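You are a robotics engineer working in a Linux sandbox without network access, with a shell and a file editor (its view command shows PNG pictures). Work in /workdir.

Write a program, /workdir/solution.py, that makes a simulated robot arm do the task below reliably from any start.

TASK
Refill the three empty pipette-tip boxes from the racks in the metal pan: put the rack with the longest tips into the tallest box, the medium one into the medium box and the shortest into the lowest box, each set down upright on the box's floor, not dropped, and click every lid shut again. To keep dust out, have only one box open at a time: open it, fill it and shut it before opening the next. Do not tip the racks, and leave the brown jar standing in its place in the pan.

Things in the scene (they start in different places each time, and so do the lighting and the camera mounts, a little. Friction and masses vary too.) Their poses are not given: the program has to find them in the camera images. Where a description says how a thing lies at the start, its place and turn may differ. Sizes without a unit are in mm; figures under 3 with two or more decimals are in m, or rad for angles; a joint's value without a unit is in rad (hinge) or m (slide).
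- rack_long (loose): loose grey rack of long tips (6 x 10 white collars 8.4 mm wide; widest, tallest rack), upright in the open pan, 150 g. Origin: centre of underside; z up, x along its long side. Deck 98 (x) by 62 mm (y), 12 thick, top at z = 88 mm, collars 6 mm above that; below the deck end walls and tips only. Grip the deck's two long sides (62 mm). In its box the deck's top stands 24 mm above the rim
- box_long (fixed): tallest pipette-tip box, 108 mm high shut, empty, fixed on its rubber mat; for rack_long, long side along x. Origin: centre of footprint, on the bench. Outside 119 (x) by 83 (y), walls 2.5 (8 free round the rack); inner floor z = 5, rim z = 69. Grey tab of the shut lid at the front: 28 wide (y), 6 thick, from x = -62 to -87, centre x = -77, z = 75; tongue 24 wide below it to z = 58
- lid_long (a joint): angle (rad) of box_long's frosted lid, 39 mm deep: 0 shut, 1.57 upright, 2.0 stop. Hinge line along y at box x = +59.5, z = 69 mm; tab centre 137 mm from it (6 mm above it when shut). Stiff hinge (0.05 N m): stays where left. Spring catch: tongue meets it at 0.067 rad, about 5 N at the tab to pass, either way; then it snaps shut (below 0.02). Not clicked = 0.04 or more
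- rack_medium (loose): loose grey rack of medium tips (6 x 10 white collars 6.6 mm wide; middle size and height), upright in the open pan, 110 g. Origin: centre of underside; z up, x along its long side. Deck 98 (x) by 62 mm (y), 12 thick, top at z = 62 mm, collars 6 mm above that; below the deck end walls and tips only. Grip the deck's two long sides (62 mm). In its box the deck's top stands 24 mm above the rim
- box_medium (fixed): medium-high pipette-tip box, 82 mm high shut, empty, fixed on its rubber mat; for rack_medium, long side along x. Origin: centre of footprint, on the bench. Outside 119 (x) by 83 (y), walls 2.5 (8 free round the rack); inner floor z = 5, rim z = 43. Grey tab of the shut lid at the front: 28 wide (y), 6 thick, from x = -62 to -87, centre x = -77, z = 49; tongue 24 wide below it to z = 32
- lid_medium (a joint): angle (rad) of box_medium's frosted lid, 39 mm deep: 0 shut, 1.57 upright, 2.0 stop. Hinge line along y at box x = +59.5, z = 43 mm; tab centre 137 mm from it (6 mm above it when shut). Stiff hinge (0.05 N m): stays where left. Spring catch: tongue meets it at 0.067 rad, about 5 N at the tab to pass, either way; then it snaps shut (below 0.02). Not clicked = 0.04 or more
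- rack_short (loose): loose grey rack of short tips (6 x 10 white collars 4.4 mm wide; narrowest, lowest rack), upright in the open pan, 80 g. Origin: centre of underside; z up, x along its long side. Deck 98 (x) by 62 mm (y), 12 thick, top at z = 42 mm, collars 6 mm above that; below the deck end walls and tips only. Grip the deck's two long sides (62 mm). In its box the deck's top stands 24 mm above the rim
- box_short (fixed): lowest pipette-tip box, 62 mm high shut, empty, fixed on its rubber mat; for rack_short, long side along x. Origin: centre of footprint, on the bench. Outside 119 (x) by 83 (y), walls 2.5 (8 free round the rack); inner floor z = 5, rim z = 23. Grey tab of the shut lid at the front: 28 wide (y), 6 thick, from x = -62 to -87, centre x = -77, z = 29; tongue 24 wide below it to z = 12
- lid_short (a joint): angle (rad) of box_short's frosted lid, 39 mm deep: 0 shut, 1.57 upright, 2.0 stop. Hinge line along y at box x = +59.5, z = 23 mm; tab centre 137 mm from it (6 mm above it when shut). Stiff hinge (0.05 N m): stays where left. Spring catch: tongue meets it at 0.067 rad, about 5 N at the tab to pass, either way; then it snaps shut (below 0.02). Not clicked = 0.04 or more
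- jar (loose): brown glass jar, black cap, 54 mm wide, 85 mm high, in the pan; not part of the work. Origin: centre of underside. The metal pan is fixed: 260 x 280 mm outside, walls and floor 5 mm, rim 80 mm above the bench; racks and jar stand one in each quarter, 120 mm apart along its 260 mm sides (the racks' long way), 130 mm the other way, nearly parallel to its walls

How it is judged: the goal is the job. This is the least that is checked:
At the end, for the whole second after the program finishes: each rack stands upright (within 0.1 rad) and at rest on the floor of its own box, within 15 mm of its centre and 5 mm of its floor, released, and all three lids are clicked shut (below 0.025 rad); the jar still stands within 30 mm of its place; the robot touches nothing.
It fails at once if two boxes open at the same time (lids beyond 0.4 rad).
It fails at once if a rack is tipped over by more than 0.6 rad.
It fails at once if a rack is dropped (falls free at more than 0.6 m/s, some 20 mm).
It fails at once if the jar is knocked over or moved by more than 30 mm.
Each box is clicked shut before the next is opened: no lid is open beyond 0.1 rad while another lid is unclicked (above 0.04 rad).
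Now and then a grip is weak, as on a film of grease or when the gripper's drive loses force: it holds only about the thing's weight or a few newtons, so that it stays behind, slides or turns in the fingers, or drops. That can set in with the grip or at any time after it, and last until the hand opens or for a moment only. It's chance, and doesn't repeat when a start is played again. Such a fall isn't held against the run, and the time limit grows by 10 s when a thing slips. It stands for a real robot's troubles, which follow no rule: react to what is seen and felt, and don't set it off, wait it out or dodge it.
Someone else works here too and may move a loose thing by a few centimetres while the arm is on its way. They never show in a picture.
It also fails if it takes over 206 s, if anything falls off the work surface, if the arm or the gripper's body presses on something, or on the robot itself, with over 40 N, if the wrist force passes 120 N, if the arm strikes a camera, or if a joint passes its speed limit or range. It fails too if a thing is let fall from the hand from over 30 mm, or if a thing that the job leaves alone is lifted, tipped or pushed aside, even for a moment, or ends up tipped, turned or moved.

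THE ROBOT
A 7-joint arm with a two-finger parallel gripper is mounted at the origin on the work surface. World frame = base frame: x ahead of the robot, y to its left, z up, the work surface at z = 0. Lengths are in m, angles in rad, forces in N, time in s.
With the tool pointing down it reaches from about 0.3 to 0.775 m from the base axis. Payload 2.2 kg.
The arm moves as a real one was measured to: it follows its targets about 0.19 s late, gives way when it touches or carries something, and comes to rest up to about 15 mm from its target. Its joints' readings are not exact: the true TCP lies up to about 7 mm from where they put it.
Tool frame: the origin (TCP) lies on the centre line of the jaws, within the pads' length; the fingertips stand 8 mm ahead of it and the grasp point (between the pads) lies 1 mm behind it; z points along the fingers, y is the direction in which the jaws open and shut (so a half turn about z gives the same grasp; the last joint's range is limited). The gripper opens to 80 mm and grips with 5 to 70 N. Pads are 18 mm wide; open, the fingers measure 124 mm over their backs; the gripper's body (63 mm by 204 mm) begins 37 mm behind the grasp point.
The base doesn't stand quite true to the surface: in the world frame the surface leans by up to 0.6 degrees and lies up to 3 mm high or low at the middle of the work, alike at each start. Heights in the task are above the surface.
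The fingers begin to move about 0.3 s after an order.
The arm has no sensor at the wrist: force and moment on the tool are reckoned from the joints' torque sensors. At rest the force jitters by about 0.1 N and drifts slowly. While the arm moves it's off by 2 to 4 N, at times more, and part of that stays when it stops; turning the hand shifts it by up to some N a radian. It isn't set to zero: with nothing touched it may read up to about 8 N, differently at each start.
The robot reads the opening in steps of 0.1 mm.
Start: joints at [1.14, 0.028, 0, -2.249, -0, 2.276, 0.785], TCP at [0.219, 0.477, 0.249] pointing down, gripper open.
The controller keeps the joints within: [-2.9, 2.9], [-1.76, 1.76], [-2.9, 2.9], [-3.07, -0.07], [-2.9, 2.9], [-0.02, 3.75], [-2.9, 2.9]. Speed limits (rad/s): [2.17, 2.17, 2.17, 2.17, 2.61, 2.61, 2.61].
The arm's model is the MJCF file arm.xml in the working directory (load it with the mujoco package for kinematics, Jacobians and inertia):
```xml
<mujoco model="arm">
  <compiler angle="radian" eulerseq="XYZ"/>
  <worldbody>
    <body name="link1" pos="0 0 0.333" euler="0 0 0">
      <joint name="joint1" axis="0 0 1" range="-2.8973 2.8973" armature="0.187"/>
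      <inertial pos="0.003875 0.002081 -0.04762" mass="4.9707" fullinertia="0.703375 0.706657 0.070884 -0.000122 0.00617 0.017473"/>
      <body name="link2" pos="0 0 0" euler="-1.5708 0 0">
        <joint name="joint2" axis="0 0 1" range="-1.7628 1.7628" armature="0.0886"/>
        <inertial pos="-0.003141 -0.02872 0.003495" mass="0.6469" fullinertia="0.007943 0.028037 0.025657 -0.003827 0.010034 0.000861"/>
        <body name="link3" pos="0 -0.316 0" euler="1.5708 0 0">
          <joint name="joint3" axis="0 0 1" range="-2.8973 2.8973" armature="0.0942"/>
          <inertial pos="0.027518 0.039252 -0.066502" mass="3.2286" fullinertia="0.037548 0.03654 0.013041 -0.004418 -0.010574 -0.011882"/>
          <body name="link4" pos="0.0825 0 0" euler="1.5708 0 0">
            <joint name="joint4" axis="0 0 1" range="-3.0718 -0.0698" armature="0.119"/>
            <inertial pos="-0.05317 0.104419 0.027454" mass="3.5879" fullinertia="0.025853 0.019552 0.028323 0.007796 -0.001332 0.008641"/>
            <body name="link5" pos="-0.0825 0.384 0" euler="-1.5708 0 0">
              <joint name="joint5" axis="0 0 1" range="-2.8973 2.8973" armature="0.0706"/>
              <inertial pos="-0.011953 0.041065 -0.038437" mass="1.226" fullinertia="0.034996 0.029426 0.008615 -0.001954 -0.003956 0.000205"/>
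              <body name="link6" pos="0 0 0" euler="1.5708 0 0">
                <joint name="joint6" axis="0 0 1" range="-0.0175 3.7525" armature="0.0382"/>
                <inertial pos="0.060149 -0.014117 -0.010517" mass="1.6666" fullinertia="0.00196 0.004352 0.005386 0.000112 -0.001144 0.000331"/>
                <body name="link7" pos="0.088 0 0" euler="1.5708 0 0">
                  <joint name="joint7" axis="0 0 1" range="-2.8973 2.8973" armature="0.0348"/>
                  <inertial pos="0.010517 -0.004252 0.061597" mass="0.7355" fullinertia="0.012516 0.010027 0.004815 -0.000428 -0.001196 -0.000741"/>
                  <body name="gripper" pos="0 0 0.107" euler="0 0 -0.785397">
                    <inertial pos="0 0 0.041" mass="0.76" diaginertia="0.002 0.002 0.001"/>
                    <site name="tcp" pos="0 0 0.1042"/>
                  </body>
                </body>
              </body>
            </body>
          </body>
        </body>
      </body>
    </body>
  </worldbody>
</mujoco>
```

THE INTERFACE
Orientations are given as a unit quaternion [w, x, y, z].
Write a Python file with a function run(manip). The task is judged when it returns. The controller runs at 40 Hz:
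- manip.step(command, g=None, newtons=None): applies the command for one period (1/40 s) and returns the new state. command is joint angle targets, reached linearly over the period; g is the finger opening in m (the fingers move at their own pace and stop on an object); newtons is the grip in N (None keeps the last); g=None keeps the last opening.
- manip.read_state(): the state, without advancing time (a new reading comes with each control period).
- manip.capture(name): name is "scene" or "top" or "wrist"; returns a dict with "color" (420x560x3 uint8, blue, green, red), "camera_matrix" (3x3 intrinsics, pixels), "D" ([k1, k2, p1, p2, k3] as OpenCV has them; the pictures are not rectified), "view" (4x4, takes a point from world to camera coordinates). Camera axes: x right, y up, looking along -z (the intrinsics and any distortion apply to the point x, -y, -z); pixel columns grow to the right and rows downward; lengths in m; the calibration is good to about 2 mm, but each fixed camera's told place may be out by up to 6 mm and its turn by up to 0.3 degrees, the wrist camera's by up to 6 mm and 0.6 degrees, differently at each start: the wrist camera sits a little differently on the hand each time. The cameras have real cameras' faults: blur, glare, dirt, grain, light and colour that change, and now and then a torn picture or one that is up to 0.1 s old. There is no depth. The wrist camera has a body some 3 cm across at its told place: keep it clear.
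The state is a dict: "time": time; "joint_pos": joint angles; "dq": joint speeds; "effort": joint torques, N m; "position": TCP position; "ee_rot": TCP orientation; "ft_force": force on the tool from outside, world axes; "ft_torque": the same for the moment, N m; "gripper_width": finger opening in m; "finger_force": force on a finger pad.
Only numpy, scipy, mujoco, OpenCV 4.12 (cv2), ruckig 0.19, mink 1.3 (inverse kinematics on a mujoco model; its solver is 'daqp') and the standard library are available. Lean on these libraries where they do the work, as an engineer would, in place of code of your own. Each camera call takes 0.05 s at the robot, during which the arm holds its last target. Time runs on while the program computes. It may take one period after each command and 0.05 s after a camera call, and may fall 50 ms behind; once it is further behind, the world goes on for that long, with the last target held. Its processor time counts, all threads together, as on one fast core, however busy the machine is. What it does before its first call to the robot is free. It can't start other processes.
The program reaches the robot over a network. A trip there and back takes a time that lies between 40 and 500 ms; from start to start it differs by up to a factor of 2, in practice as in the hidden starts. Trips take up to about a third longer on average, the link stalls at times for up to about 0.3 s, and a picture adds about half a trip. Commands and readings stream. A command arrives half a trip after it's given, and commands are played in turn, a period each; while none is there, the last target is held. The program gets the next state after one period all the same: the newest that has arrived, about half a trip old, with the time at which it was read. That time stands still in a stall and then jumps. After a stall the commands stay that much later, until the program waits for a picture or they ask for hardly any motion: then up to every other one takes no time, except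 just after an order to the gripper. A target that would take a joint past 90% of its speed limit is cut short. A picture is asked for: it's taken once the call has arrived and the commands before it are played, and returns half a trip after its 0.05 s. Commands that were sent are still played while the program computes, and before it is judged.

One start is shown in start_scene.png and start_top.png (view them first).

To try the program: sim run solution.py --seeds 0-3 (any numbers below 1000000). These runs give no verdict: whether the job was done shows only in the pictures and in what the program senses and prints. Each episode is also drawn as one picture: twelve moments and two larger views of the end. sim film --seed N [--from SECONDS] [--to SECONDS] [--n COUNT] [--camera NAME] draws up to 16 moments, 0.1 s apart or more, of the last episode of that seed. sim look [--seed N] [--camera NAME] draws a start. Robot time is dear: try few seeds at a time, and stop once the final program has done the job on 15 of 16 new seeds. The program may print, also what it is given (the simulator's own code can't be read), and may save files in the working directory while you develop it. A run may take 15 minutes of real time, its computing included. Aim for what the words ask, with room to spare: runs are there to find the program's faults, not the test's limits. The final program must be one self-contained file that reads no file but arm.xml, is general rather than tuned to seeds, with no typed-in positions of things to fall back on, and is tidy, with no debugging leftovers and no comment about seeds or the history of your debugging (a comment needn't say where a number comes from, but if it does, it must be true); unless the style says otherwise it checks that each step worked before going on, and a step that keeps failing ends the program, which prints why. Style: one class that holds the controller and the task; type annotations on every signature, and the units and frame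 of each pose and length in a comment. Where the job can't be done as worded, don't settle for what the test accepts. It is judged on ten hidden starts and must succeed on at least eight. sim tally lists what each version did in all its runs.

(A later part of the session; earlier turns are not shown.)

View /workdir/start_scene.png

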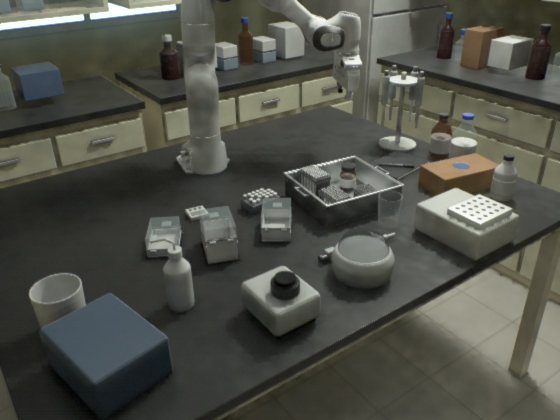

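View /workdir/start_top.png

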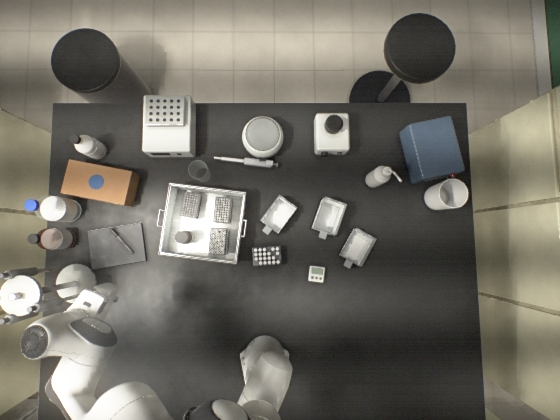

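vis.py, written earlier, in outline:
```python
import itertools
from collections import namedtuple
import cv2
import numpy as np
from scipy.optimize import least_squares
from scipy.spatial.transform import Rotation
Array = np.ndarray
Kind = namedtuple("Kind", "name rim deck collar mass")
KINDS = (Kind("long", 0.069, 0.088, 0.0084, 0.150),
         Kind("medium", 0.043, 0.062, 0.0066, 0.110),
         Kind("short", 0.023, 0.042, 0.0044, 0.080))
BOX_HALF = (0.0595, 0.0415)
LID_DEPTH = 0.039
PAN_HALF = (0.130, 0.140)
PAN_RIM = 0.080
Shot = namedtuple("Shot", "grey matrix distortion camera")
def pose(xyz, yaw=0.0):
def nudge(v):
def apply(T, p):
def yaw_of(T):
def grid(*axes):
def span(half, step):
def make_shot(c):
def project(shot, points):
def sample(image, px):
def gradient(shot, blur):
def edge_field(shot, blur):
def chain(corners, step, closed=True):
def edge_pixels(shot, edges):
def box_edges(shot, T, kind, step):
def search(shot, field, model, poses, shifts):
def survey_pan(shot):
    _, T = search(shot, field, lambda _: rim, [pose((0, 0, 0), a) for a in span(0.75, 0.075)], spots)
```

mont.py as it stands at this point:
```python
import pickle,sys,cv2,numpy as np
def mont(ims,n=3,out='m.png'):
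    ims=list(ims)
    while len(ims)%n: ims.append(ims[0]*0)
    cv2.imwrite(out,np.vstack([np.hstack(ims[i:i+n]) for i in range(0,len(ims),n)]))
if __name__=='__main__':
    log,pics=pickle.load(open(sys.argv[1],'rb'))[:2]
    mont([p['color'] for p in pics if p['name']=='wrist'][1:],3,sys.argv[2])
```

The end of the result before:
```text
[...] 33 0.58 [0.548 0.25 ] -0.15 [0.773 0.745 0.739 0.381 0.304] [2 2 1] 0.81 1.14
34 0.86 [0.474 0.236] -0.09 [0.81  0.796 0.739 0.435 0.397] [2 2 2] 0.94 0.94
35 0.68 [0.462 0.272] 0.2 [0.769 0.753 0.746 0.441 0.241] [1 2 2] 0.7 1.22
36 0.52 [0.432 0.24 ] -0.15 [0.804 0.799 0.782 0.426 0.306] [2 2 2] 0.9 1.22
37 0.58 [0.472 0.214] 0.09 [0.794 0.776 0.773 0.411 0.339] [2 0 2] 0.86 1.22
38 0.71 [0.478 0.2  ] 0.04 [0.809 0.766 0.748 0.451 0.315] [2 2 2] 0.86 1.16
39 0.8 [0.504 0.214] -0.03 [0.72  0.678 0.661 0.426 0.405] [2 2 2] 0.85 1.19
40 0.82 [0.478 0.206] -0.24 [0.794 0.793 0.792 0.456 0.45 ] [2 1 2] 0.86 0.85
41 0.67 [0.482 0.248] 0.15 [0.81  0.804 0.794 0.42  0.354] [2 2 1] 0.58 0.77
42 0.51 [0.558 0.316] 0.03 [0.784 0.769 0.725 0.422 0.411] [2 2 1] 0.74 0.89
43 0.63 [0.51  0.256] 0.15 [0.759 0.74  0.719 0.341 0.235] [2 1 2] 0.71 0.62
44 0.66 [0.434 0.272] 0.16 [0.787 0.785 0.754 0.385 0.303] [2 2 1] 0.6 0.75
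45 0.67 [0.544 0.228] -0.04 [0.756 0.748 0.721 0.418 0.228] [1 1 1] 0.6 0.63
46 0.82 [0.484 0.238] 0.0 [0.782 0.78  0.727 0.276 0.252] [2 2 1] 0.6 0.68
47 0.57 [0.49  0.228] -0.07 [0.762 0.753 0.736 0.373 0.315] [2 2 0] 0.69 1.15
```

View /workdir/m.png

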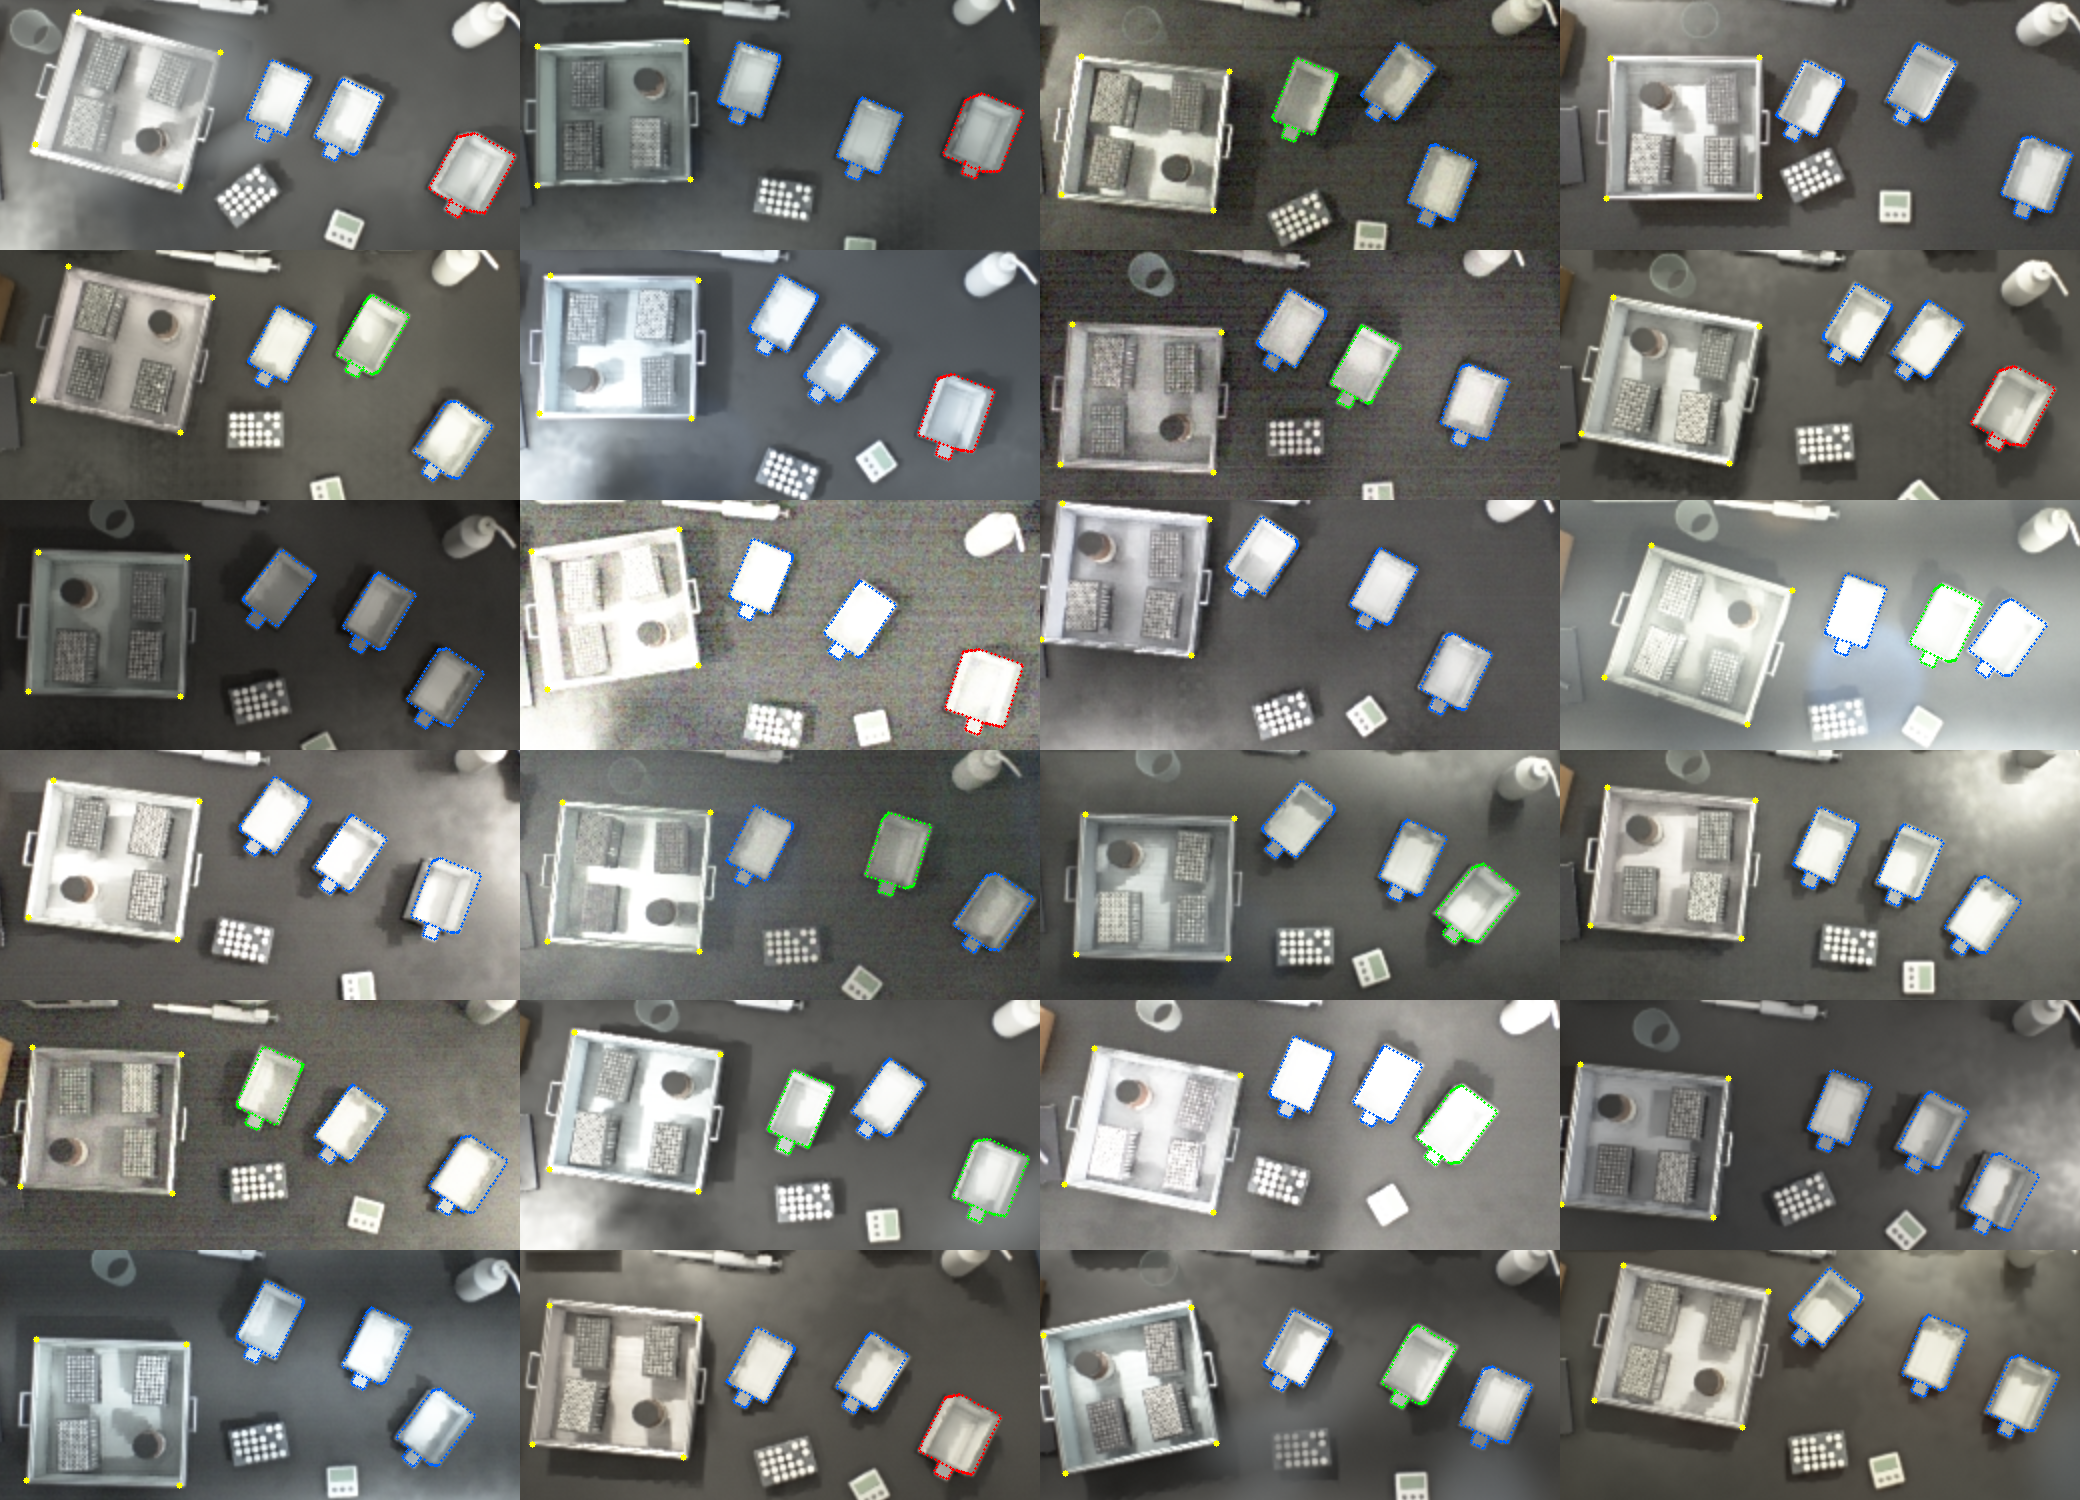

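```bash
cd /workdir; cat > t_clear.py <<'E'
from vis import *
import pickle
np.set_printoptions(precision=0,suppress=True,linewidth=160)
res=pickle.load(open('data/top.pk','rb'))
def rect(hx,hy): return chain(np.c_[np.array([(1,1),(-1,1),(-1,-1),(1,-1)])*(hx,hy),[0]*4],.003)[:,0]
def sd(T,p,h):
    q=np.abs(apply(np.linalg.inv(T),p)[:,:2])-h; return (np.linalg.norm(np.maximum(q,0),axis=1)+np.minimum(q.max(1),0)).min()
H=rect(.0315,.103)
for s,(pan,f) in enumerate(res):
    B=sorted([ff[1][1] for ff in f],key=lambda T:-T[1,3]); o=[]
    for i,T in enumerate(B):
        for dx in (-.079,0):
            p=apply(T@pose((dx,0,0)),H)
            d=[min(sd(pan,p,PAN_HALF),sd(pan,p,(.045,.165)))]+[sd(U,p,BOX_HALF) for j,U in enumerate(B) if j!=i]
            if min(d)<.008: o.append(f'b{i}{"tab" if dx else "put"}{np.array(d)*1e3}')
    print(s,[round(float(np.arctan2(T[1,3],T[0,3])-yaw_of(T)),2) for T in B],[round(float(np.hypot(*T[:2,3])),2) for T in B],*o)
E
python t_clear.py
```

```bash
cd /workdir; cat > t_fing.py <<'E'
import cv2,numpy as np
ims=[cv2.imread(f'looks/wrist_{s}.png',0).astype(np.float32) for s in range(48)]
def mag(i):
    i=cv2.GaussianBlur(i,(0,0),1);g=np.hypot(cv2.Sobel(i,5,1,0),cv2.Sobel(i,5,0,1));return g/(g+2*np.median(g)+4)
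M=[cv2.copyMakeBorder(mag(i),0,40,0,40,cv2.BORDER_CONSTANT,value=.3) for i in ims]
I=[cv2.copyMakeBorder(i,0,40,0,40,cv2.BORDER_REPLICATE) for i in ims]
out=[];D=[]
for x0,x1 in ((110,230),(440,545)):
    ref=M[3][325:400,x0:x1]
    for it in range(3):
        d=[]
        for m in M:
            r=cv2.matchTemplate(m[285:440,x0-45:x1+45],ref,cv2.TM_CCOEFF_NORMED);d.append(np.array(cv2.minMaxLoc(r)[3])-(45,40))
        d=np.array(d);d-=np.round(d.mean(0)).astype(int)
        ref=np.mean([m[325+b:400+b,x0+a:x1+a] for m,(a,b) in zip(M,d)],0)
    print(d.mean(0),d.std(0),d.min(0),d.max(0));D.append(d)
    X0=x0-20
    A=np.mean([m[320+b:420+b,X0+a:X0+150+a] for m,(a,b) in zip(M,d)],0);B=np.mean([m[320+b:420+b,X0+a:X0+150+a] for m,(a,b) in zip([cv2.copyMakeBorder(i,0,0,0,40,1) for i in I],d)],0) if x0<200 else None
    break_=0
    if x0>200:
        A=np.mean([cv2.copyMakeBorder(m,0,0,0,40,1)[320+b:420+b,X0+a:X0+150+a] for m,(a,b) in zip(M,d)],0);B=np.mean([cv2.copyMakeBorder(m,0,0,0,40,1)[320+b:420+b,X0+a:X0+150+a] for m,(a,b) in zip(I,d)],0)
    o=cv2.cvtColor(cv2.resize(np.vstack([A*280,B*1.4]),None,fx=6,fy=6,interpolation=cv2.INTER_CUBIC).clip(0,255).astype(np.uint8),8)
    for k in range(0,150,10): cv2.line(o,(k*6+3,0),(k*6+3,1200),(0,110,0));cv2.putText(o,str(X0+k),(k*6+5,12),0,.45,(0,255,255))
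    for k in range(0,200,10): cv2.line(o,(0,k*6+3),(900,k*6+3),(0,110,0));cv2.putText(o,str(320+k%100),(0,k*6),0,.45,(0,255,255))
    out.append(o)
print(np.c_[D[0],D[1]][:12]); print((D[1]-D[0]).std(0))
cv2.imwrite('m.png',np.hstack(out))
E
python t_fing.py 2>&1 | tail -30
```

```text
0 [0.26, 0.06, -0.29] [0.56, 0.56, 0.6] b0tab[ -9.   6. 241.] b0put[ 17. -11. 242.] b1tab[123. -12. 108.] b1put[138. -10. 110.]
1 [0.35, 0.0, -0.3] [0.59, 0.52, 0.64] b0tab[-40. 101. 309.]
2 [0.3, 0.26, -0.24] [0.56, 0.63, 0.5] b0tab[ -8.  92. 155.] b1tab[164. -13.  23.]
3 [0.46, 0.11, -0.44] [0.55, 0.63, 0.61] b0tab[-47. 121. 317.] b0put[-10.  49. 308.]
4 [0.35, 0.1, -0.2] [0.57, 0.63, 0.55] b0tab[ -5.  88. 221.] b1tab[160.  -2.  84.]
5 [0.45, 0.37, -0.34] [0.62, 0.55, 0.57] b0tab[ -3.  -8. 240.] b0put[ 59.  -2. 229.] b1tab[106.   2. 112.] b1put[151.  -5.  90.]
6 [0.5, 0.21, -0.3] [0.59, 0.55, 0.58] b0tab[-11.  14. 243.]
7 [0.39, 0.2, -0.23] [0.62, 0.62, 0.6] b0put[ 94. -15. 192.] b1tab[171. -17.  65.] b1put[220. -15.  58.]
8 [0.53, 0.1, -0.2] [0.58, 0.59, 0.55] b0tab[  7.  77. 226.]
9 [0.39, 0.26, -0.49] [0.6, 0.55, 0.57] b0tab[-29.  49. 331.]
10 [0.66, 0.15, -0.19] [0.64, 0.61, 0.53] b0tab[-37. 113. 292.] b0put[  0.  88. 283.]
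11 [0.16, -0.05, -0.05] [0.54, 0.58, 0.62] b0tab[ -7.  37. 144.] b1put[191.  25. -31.] b2tab[267. 121. -37.] b2put[315. 144. -30.]
12 [0.5, 0.25, -0.35] [0.62, 0.58, 0.6] b0tab[  4.  19. 225.]
13 [0.46, -0.14, -0.19] [0.56, 0.61, 0.62] b0tab[-39. 139. 315.] b0put[ -9. 108. 306.]
14 [0.63, 0.0, 0.01] [0.61, 0.59, 0.58] b0tab[-23. 108. 235.] b1tab[179.  87.  -9.] b1put[214.  72.  -0.] b2tab[292. 219.  -8.] b2put[342. 220.  -2.]
15 [0.34, 0.04, -0.04] [0.56, 0.57, 0.55] b0tab[-18.  30. 172.]
16 [0.33, 0.24, -0.15] [0.58, 0.55, 0.59]
17 [0.26, 0.2, -0.41] [0.54, 0.61, 0.59] b0put[ 33.   3. 239.] b1tab[163. -18. 106.]
18 [0.34, 0.16, 0.07] [0.6, 0.62, 0.6] b0tab[-12.  41. 156.] b1tab[132.   5.   0.] b1put[175.  12.   5.] b2tab[257. 143.  -1.] b2put[306. 163.   6.]
19 [0.24, 0.03, -0.26] [0.54, 0.55, 0.53]
20 [0.39, 0.01, -0.11] [0.61, 0.62, 0.54]
21 [0.5, 0.16, -0.27] [0.52, 0.55, 0.54] b0tab[-37.  93. 255.]
22 [0.45, 0.06, -0.3] [0.55, 0.58, 0.61]
23 [0.63, -0.05, -0.29] [0.64, 0.6, 0.63] b0tab[-33. 106. 286.]
24 [0.41, -0.05, -0.27] [0.56, 0.63, 0.55] b1tab[252.  24.  -7.] b1put[295.  23.   7.] b2put[362. 164.   5.]
25 [0.33, 0.1, -0.24] [0.66, 0.57, 0.54] b0tab[ -2.  29. 178.] b1tab[108.  49.   7.] b1put[147.  30.   2.] b2put[262. 178.   4.]
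26 [0.55, 0.15, -0.2] [0.57, 0.57, 0.57] b0tab[-26.  57. 297.] b1put[173.   6. 141.]
27 [0.39, 0.2, -0.09] [0.61, 0.59, 0.55] b0tab[-42.  52. 216.] b0put[ -0.  47. 221.]
28 [0.38, -0.15, -0.14] [0.6, 0.56, 0.65] b0tab[-38. 145. 275.] b1put[241. 142. -16.] b2tab[352. 261. -27.] b2put[393. 274. -12.]
29 [0.4, 0.06, -0.37] [0.55, 0.65, 0.64] b0tab[-27. 148. 286.]
30 [0.57, 0.1, -0.15] [0.52, 0.6, 0.54] b0tab[-14. 140. 220.]
31 [0.45, -0.0, 0.0] [0.56, 0.55, 0.55] b0tab[-39.  81. 218.] b0put[ -2.  73. 216.] b1tab[150.  76.  -4.] b1put[183.  71.   5.] b2tab[273. 206.  -5.] b2put[324. 225.   6.]
32 [0.3, -0.03, -0.24] [0.61, 0.62, 0.59] b0tab[-13.  26. 266.] b0put[ 29.   3. 273.] b1tab[143.   7. 114.] b1put[167.  -0. 135.]
33 [0.55, 0.05, -0.24] [0.61, 0.6, 0.6] b0tab[-30. 148. 266.] b0put[  2. 129. 256.] b1tab[229. 129. -17.] b1put[261. 128. -23.] b2tab[347. 258.   4.] b2put[370. 252. -22.]
34 [0.54, 0.04, -0.2] [0.59, 0.54, 0.59] b0put[ 82.  -7. 206.] b1put[169.  -4.  61.]
35 [0.55, 0.3, -0.2] [0.56, 0.6, 0.62] b0tab[ -5.  94. 273.] b1tab[168.  -9. 107.]
36 [0.58, 0.39, -0.24] [0.62, 0.59, 0.57] b0put[ 89.   1. 276.] b1tab[ 94.  -2. 136.] b1put[158.   3. 123.]
37 [0.55, 0.22, -0.05] [0.58, 0.62, 0.61] b0tab[-28. 102. 225.]
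38 [0.44, 0.1, -0.14] [0.58, 0.62, 0.65] b0tab[-52. 129. 275.] b0put[-11.  95. 260.]
39 [0.29, 0.05, -0.15] [0.62, 0.56, 0.55] b0tab[ -4.   1. 196.] b0put[ 24.   0. 208.] b1put[123.   0.  59.]
40 [0.44, 0.17, -0.14] [0.59, 0.58, 0.62] b0tab[-19.  23. 169.] b0put[ 42. -19. 153.] b1tab[ 99. -17.  39.] b1put[141. -19.  27.]
41 [0.58, 0.25, -0.3] [0.55, 0.55, 0.58] b0tab[-43.  74. 247.]
42 [0.39, 0.1, -0.18] [0.62, 0.6, 0.62]
43 [0.61, 0.15, -0.2] [0.62, 0.56, 0.57] b0tab[-43. 183. 316.] b1tab[218. 174.  -4.] b1put[268. 182. -18.] b2tab[341. 314.  -9.] b2put[372. 313. -19.]
44 [0.41, 0.16, -0.29] [0.58, 0.63, 0.58] b0tab[ -4. 125. 314.]
45 [0.46, 0.16, -0.4] [0.52, 0.61, 0.57] b0tab[-46. 144. 289.] b0put[-38.  72. 282.]
46 [0.3, 0.1, -0.2] [0.6, 0.61, 0.59] b0tab[ -4.  28. 241.] b0put[ 23.  -1. 247.] b1tab[118.  -3. 101.] b1put[165.   1. 110.]
47 [0.35, -0.04, -0.27] [0.58, 0.62, 0.63] b0tab[-12.  59. 172.] b1tab[150.  17.  -2.] b1put[183.  11.  -2.] b2tab[285. 159.  -2.] b2put[306. 153.  -2.]
```

```text
[-0.125      -0.04166667] [ 8.16656037 10.28542321] [-22 -22] [15 17]
[-0.41666667 -0.47916667] [9.33147303 9.55682475] [-21 -21] [18 17]
[[  9  12   8   8]
 [-12   7 -13   5]
 [  6   9  -1  10]
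 [  1   2   6   0]
 [  6 -15  -7 -16]
 [  7 -21   3 -19]
 [  5   8  15   5]
 [ -6   1  -2   0]
 [ -8   4  -6   6]
 [  8   3  11   1]
 [ -7   3 -19   1]
 [  9   8  -1   8]]
[7.93189325 1.82467177]
```

```bash
cd /workdir; S="3 9 10 13 21 23 27 28 38 41 45 11 33 43 40 7 31 29"; for s in $S; do f=$(sim look --seed $s --camera scene | awk '{print $2}'); mv $f looks/scene_$s.png; done; cp m.png fing.png; python -c "
import cv2,numpy as np
from mont import mont
mont([cv2.putText(cv2.resize(cv2.imread(f'looks/scene_{i}.png')[150:280,130:370],None,fx=2.6,fy=2.6,interpolation=cv2.INTER_CUBIC),str(i),(5,20),0,.7,(0,255,255),2) for i in '$S'.split()],3,'m2.png')"
```

View /workdir/m2.png

View /workdir/fing.png

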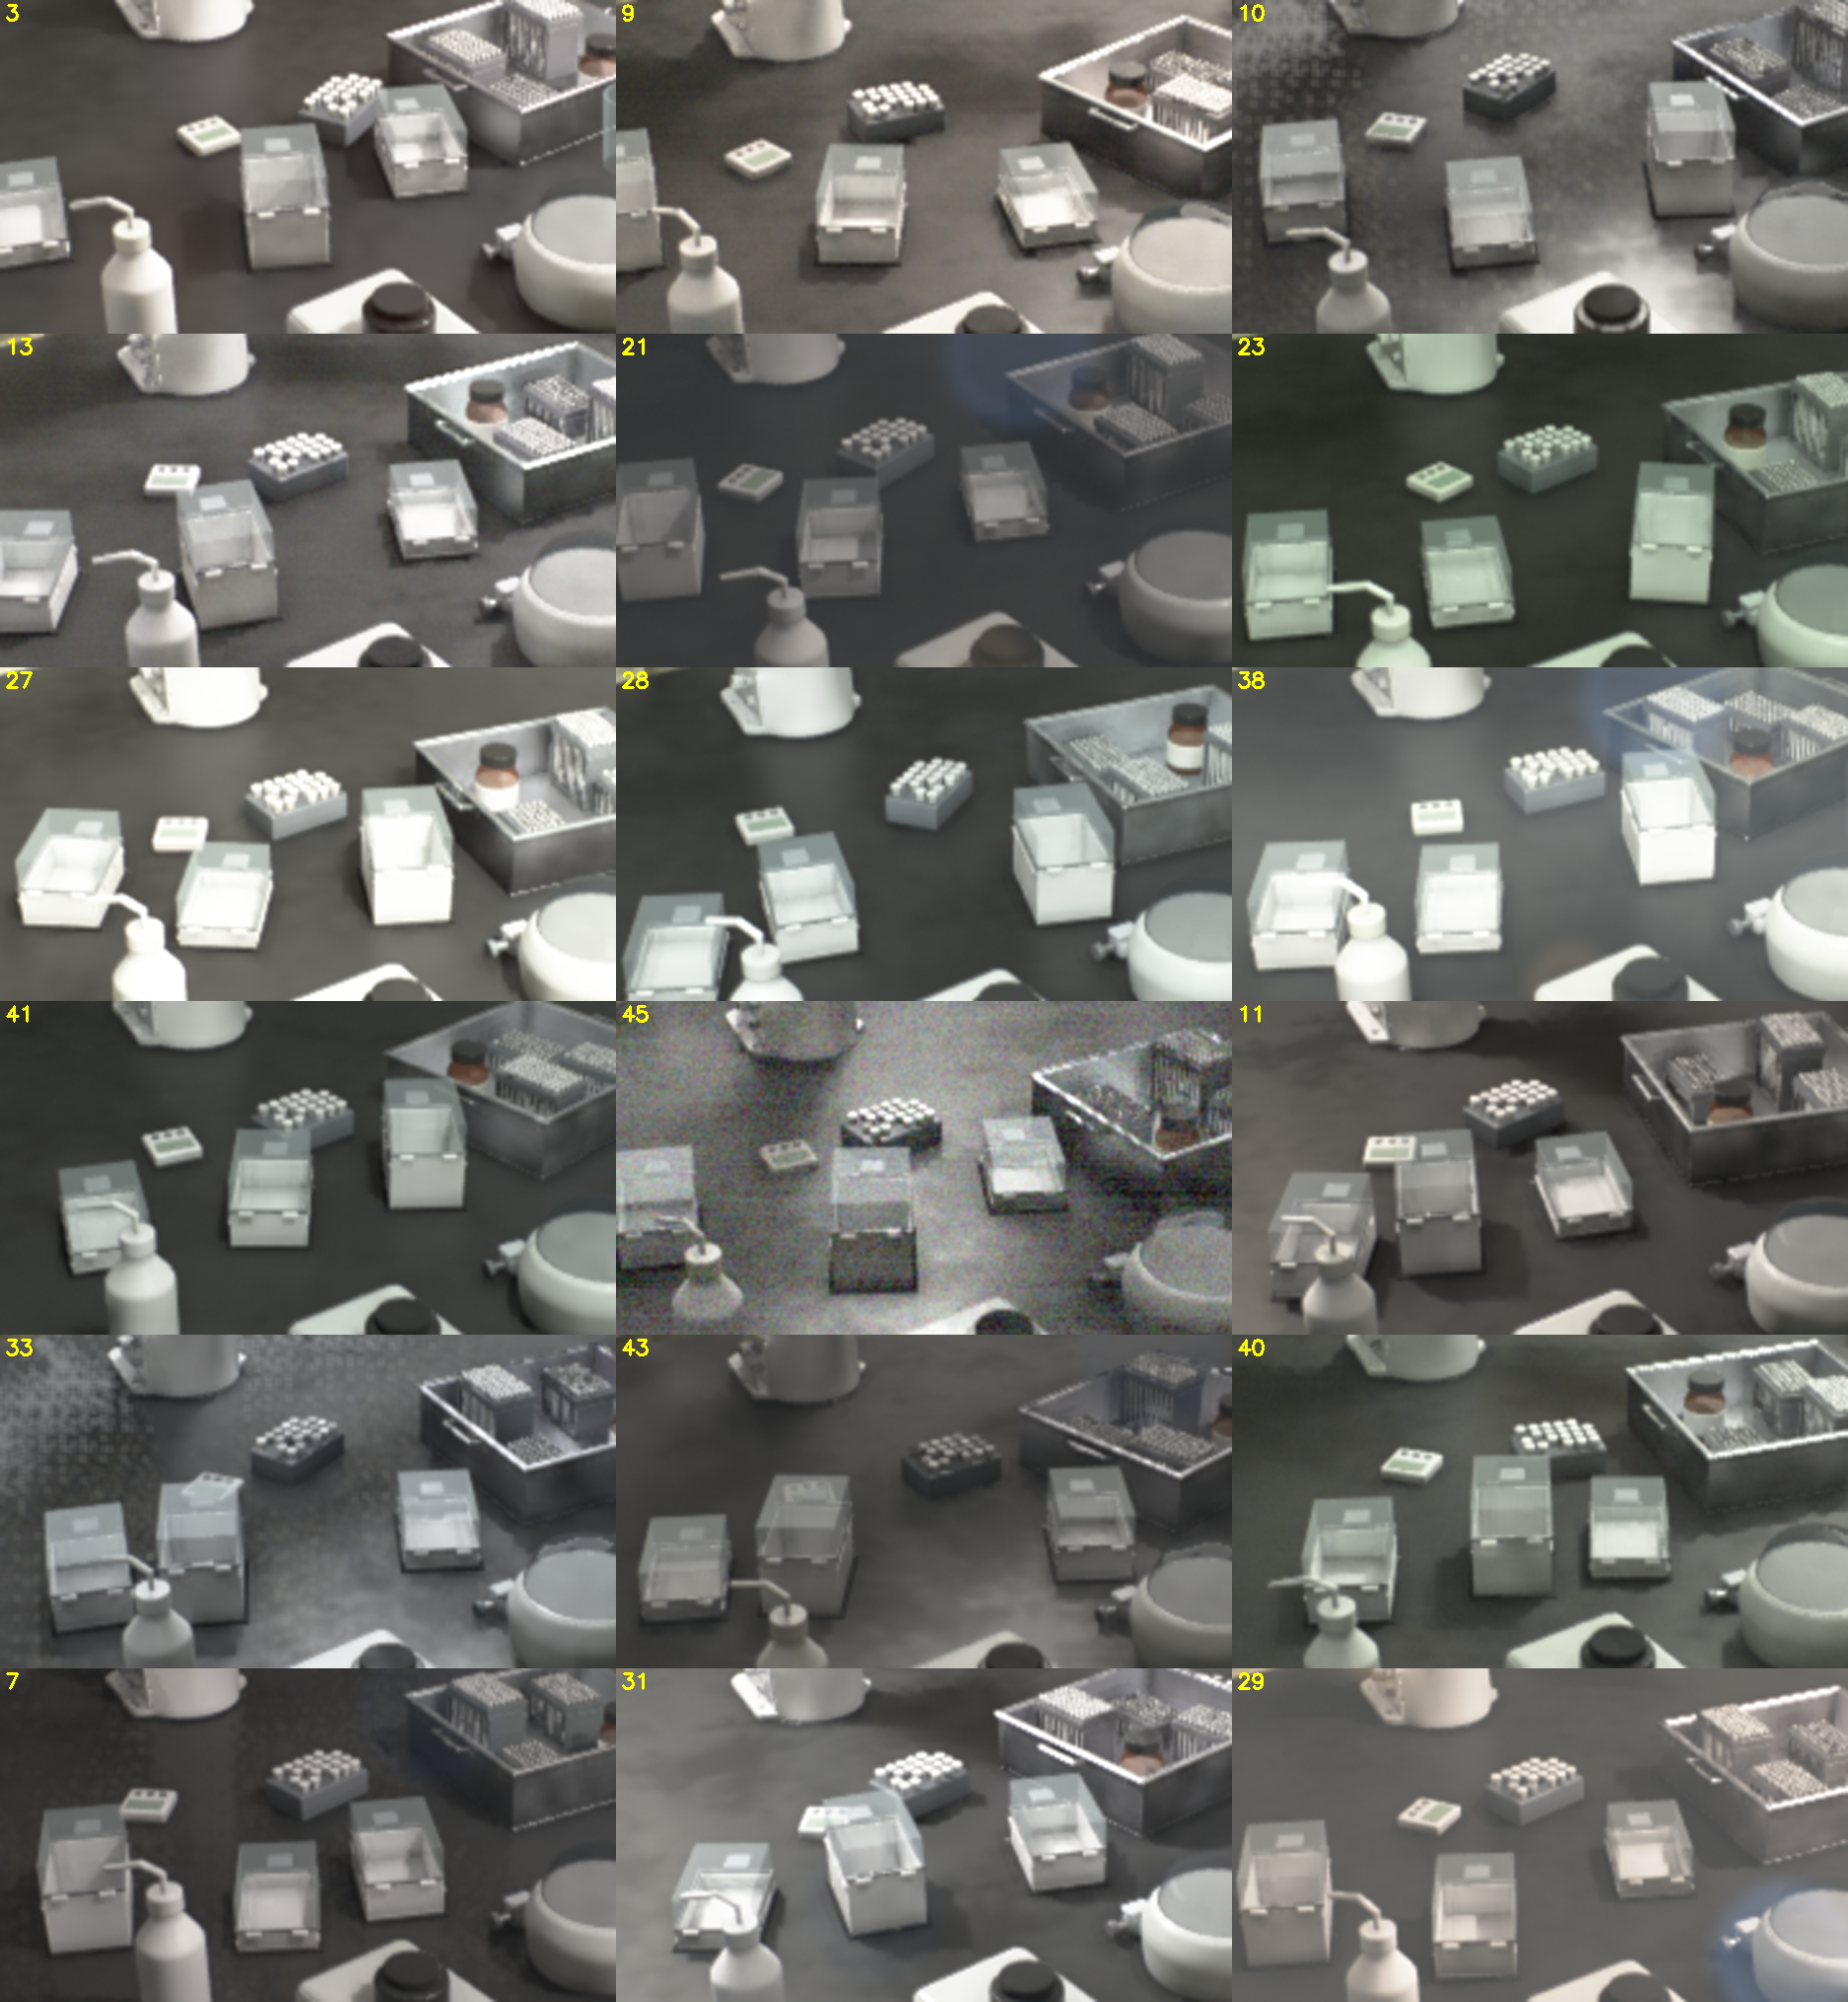

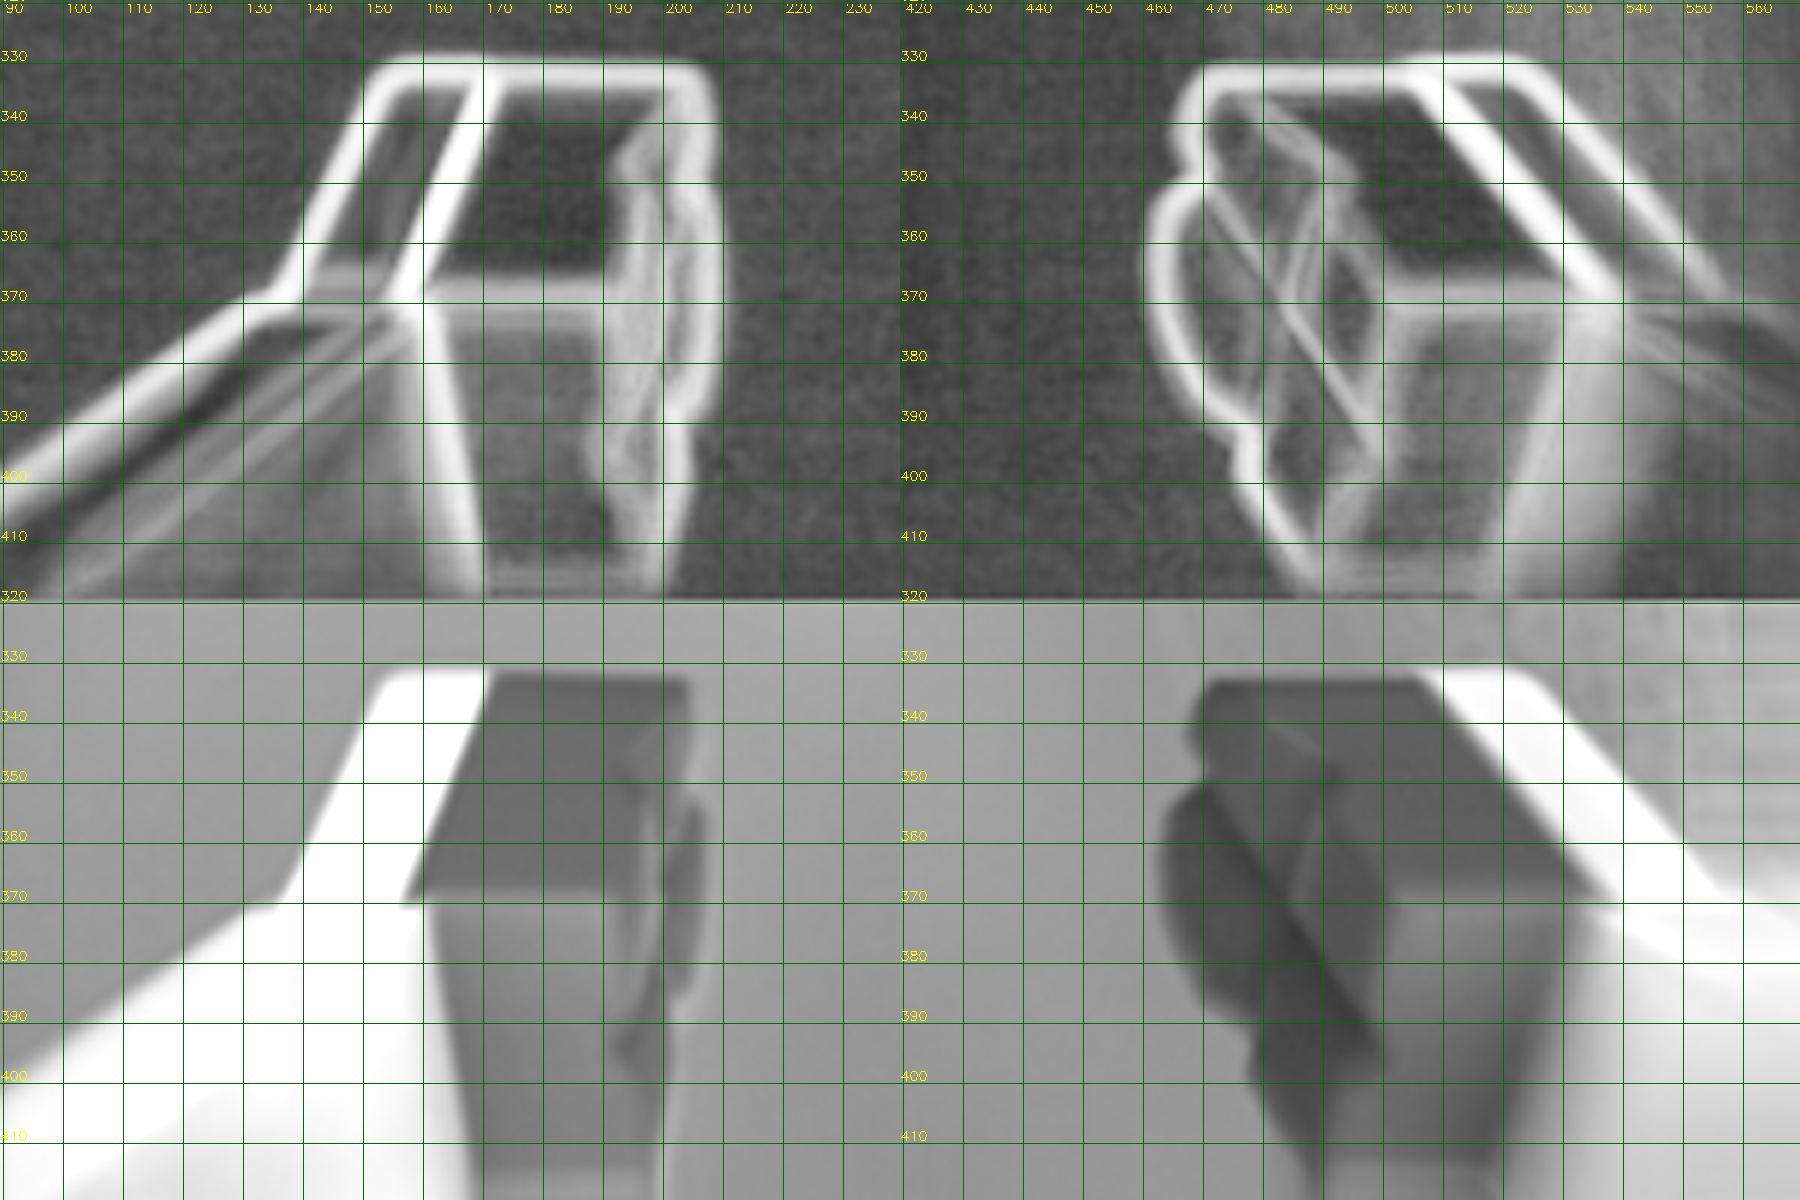

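```bash
cd /workdir; cat > arm_part.py <<'E'
    def __init__(self, manip):
        self.manip = manip
        self.model = mujoco.MjModel.from_xml_path("arm.xml")
        self.ik = mink.Configuration(self.model)
        self.reach = mink.FrameTask("tcp", "site", 1.0, 0.5)
        self.posture = mink.PostureTask(self.model, [0, 0, 0.02, 0, 0, 0, 0])
        self.posture.set_target(np.zeros(7))
        self.limits = [mink.ConfigurationLimit(self.model, min_distance_from_limits=0.07)]
        self.data = mujoco.MjData(self.model)
        self.state = manip.read_state()
        self.joints = np.array(self.state["joint_pos"])
        self.ik.update(self.joints)
        self.aim = coords(self.hand())
        self.trim = np.zeros(6)
        self.drag = np.zeros(7)
        self.slack = np.zeros(7)
        self.push = 0.0
        self.lag = 0.4

    def hand(self):
        T = pose(self.state["position"])
        T[:3, :3] = Rotation.from_quat(self.state["ee_rot"], scalar_first=True).as_matrix()
        return T @ np.linalg.inv(TOOL)

    def send(self, aim, opening=None, newtons=None):
        self.aim = aim
        self.reach.set_target(mink.SE3.from_matrix(matrix(aim + self.trim) @ TOOL))
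        for _ in range(2):
            self.ik.integrate_inplace(mink.solve_ik(self.ik, [self.reach, self.posture], 1.0, "daqp", 1e-5, limits=self.limits), 1.0)
        q = self.ik.q
        self.slack = np.clip(self.slack + (q - self.joints) / 0.0007, -1, 1)
        self.drag += np.clip(self.slack - self.drag, -0.4, 0.4)
        self.joints = q
        self.data.qpos[:] = q
        mujoco.mj_forward(self.model, self.data)
        tip, flange = np.zeros((3, 7)), np.zeros((6, 7))
        mujoco.mj_jacSite(self.model, self.data, tip, None, 0)
        centre = self.data.site_xpos[0] - 0.12 * self.data.site_xmat[0, 2::3]
        mujoco.mj_jac(self.model, self.data, flange[:3], flange[3:], centre, self.model.nbody - 1)
        stiffness = np.diag(JOINT_STIFFNESS) + flange.T * HAND_STIFFNESS @ flange
        friction = JOINT_FRICTION + 0.017 * np.abs(self.data.qfrc_bias)
        torque = friction * self.drag + JOINT_BIAS + tip[2] * (3.66 - self.push)
        self.state = self.manip.step(q + np.linalg.solve(stiffness, torque), opening, newtons)

    def glide(self, goal, speed=0.3, accel=0.8):
        start, goal = self.aim, coords(goal)
        for s in profile(max(np.linalg.norm(goal[:3]-start[:3]), 0.25*np.abs(goal[3:]-start[3:]).max()), speed, accel):
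            self.send(start + s * (goal - start))

    def rest(self):
        t0 = self.state["time"]
        while self.state["time"] < t0 + self.lag or (np.abs(self.state["dq"]).max() > 0.015 and self.state["time"] < t0 + 1.5):
            self.send(self.aim)
E
cat > arm_head.py <<'E'
import mujoco, mink, ruckig, pickle, os
np.set_printoptions(precision=1,suppress=True,linewidth=160)
PERIOD=0.025
TOOL=np.diag([-1.,1,-1,1]); TOOL[2,3]=0.008
JOINT_STIFFNESS=np.array([19,21,35.5,24.5,35,25.5,10.])
HAND_STIFFNESS=np.array([400,400,400,13.2,13.2,13.2])
JOINT_FRICTION=np.array([.43,.35,.51,.31,.82,.64,.31])
JOINT_BIAS=np.array([-.09,.42,-.11,-.65,-.03,-.12,-.03])
def coords(T): return np.r_[T[:3,3],Rotation.from_matrix(T[:3,:3]).as_euler("xyz")]
def matrix(c):
    T=pose(c[:3]); T[:3,:3]=Rotation.from_euler("xyz",c[3:]).as_matrix(); return T
def profile(length,speed,accel):
    length=max(length,1e-4)
    task=ruckig.InputParameter(1); task.target_position=[length]; task.max_velocity=[speed]; task.max_acceleration=[accel]; task.max_jerk=[accel*8]
    tr=ruckig.Trajectory(1); ruckig.Ruckig(1).calculate(task,tr)
    n=int(np.ceil(tr.duration/PERIOD))
    return np.array([tr.at_time(t)[0][0] for t in np.linspace(0,tr.duration,n+1)[1:]])/length
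class R_:
E
cat > ex3_body.py <<'E'
def run(manip):
    a=R_(manip); pics=[]
    def snap(n):
        c=manip.capture(n); a.state=manip.read_state(); pics.append(dict(c,name=n,st=a.state))
    snap('top');snap('scene');snap('wrist')
    def go(c,v=.3,n=2):
        a.glide(matrix(np.array(c)),v); 
        for i in range(n):
            a.rest(); e=a.aim-coords(a.hand()); print(round(a.state['time'],2),c if i==0 else '   ',e*1e3)
            if i<n-1:
                t0=a.trim.copy()
                for s in np.linspace(0,1,5)[1:]: a.trim=t0+e*s; a.send(a.aim)
        a.trim*=0
    go((.54,.22,.25,0,0,-.25)); snap('wrist')
    go((.48,.17,.17,0,0,-.25),n=3); snap('wrist')
    go((.50,.30,.17,0,0,-.25)); snap('wrist')
    go((.60,.28,.17,0,0,-.25)); snap('wrist')
    go((.60,.28,.13,0,0,-.25),.08); snap('wrist')
    go((.60,.15,.15,0,0,-.25)); snap('wrist')
    go((.55,-.02,.20,0,0,-.3)); snap('wrist')
    go((.48,0,.10,0.15,0,-.3),.12); snap('wrist')
    go((.48,0,.25,0,0,-.3),n=1)
    q=a.joints.copy()
    for g in ([0,-.5,0,-1.5,0,2.57,0.785],[0,-.5,0,-1.5,0,2.57,-0.785]):
        g=np.array(g)
        for s in profile(np.abs(g-q).max(),1,2): manip.step(q+s*(g-q))
        q=g
        for i in range(30): manip.step(q)
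        snap('top'); snap('scene')
    pickle.dump(([],pics),open(f'data/e3_{os.getpid()}.pkl','wb'))
E
cat vis.py arm_head.py arm_part.py ex3_body.py > ex3.py; sim run ex3.py --seeds 0
```

```text
seed 0: ran (31.55 s)
  peaks (forces smoothed over 0.04 s; joint_speed as a share of its limit): {'wrist_N': 1.61, 'joint_speed': 0.67}
  printed:
    3.17 (0.54, 0.22, 0.25, 0, 0, -0.25) [-1.7  2.8  0.5 -2.1  0.6  4.9]
    3.78     [ 1.2 -3.3  0.3  1.  -0.1 -4.1]
    5.52 (0.48, 0.17, 0.17, 0, 0, -0.25) [-0.5  0.1 -0.6 -1.   2.3  0.7]
    6.05     [ 0.3  0.4 -0.4  0.5  0.   0.2]
    6.58     [ 0.6  0.5  0.5  1.6 -1.7 -0.1]
    8.23 (0.5, 0.3, 0.17, 0, 0, -0.25) [ 1.2 -2.4  0.7 -1.1  2.2 -1.1]
    8.85     [-1.9  2.6 -0.1  1.   0.3  1.6]
    10.52 (0.6, 0.28, 0.17, 0, 0, -0.25) [-1.6  3.1  0.6 -0.6  2.   1.2]
    11.12     [ 1.2 -3.3 -0.3  0.5  0.5 -1. ]
    12.49 (0.6, 0.28, 0.13, 0, 0, -0.25) [ 1.   1.1  1.7  1.  -0.   0.4]
    13.1     [-1.7 -0.1 -2.1 -1.4  2.9  0.3]
    14.72 (0.6, 0.15, 0.15, 0, 0, -0.25) [-0.4  4.4 -2.2 -0.5  0.2  1.6]
    15.37     [ 1.1 -5.3  1.6 -0.9  0.5 -1.8]
    17.15 (0.55, -0.02, 0.2, 0, 0, -0.3) [ 0.8  1.6 -1.6  0.2  0.5  1.1]
    17.79     [-0.4 -2.2  1.3  0.2  0.5 -1.1]
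    19.79 (0.48, 0, 0.1, 0.15, 0, -0.3) [ 1.  -0.6  1.6  2.4 -3.  -0.7]
    20.42     [-0.9 -0.5 -1.8 -1.3  4.8  0.1]
    22.07 (0.48, 0, 0.25, 0, 0, -0.3) [ 0.3 -0.9 -5.8 -2.6  5.8 -0.1]
seed 0 drawn, picture: /workdir/pics/film_7_0.png
1 run
```

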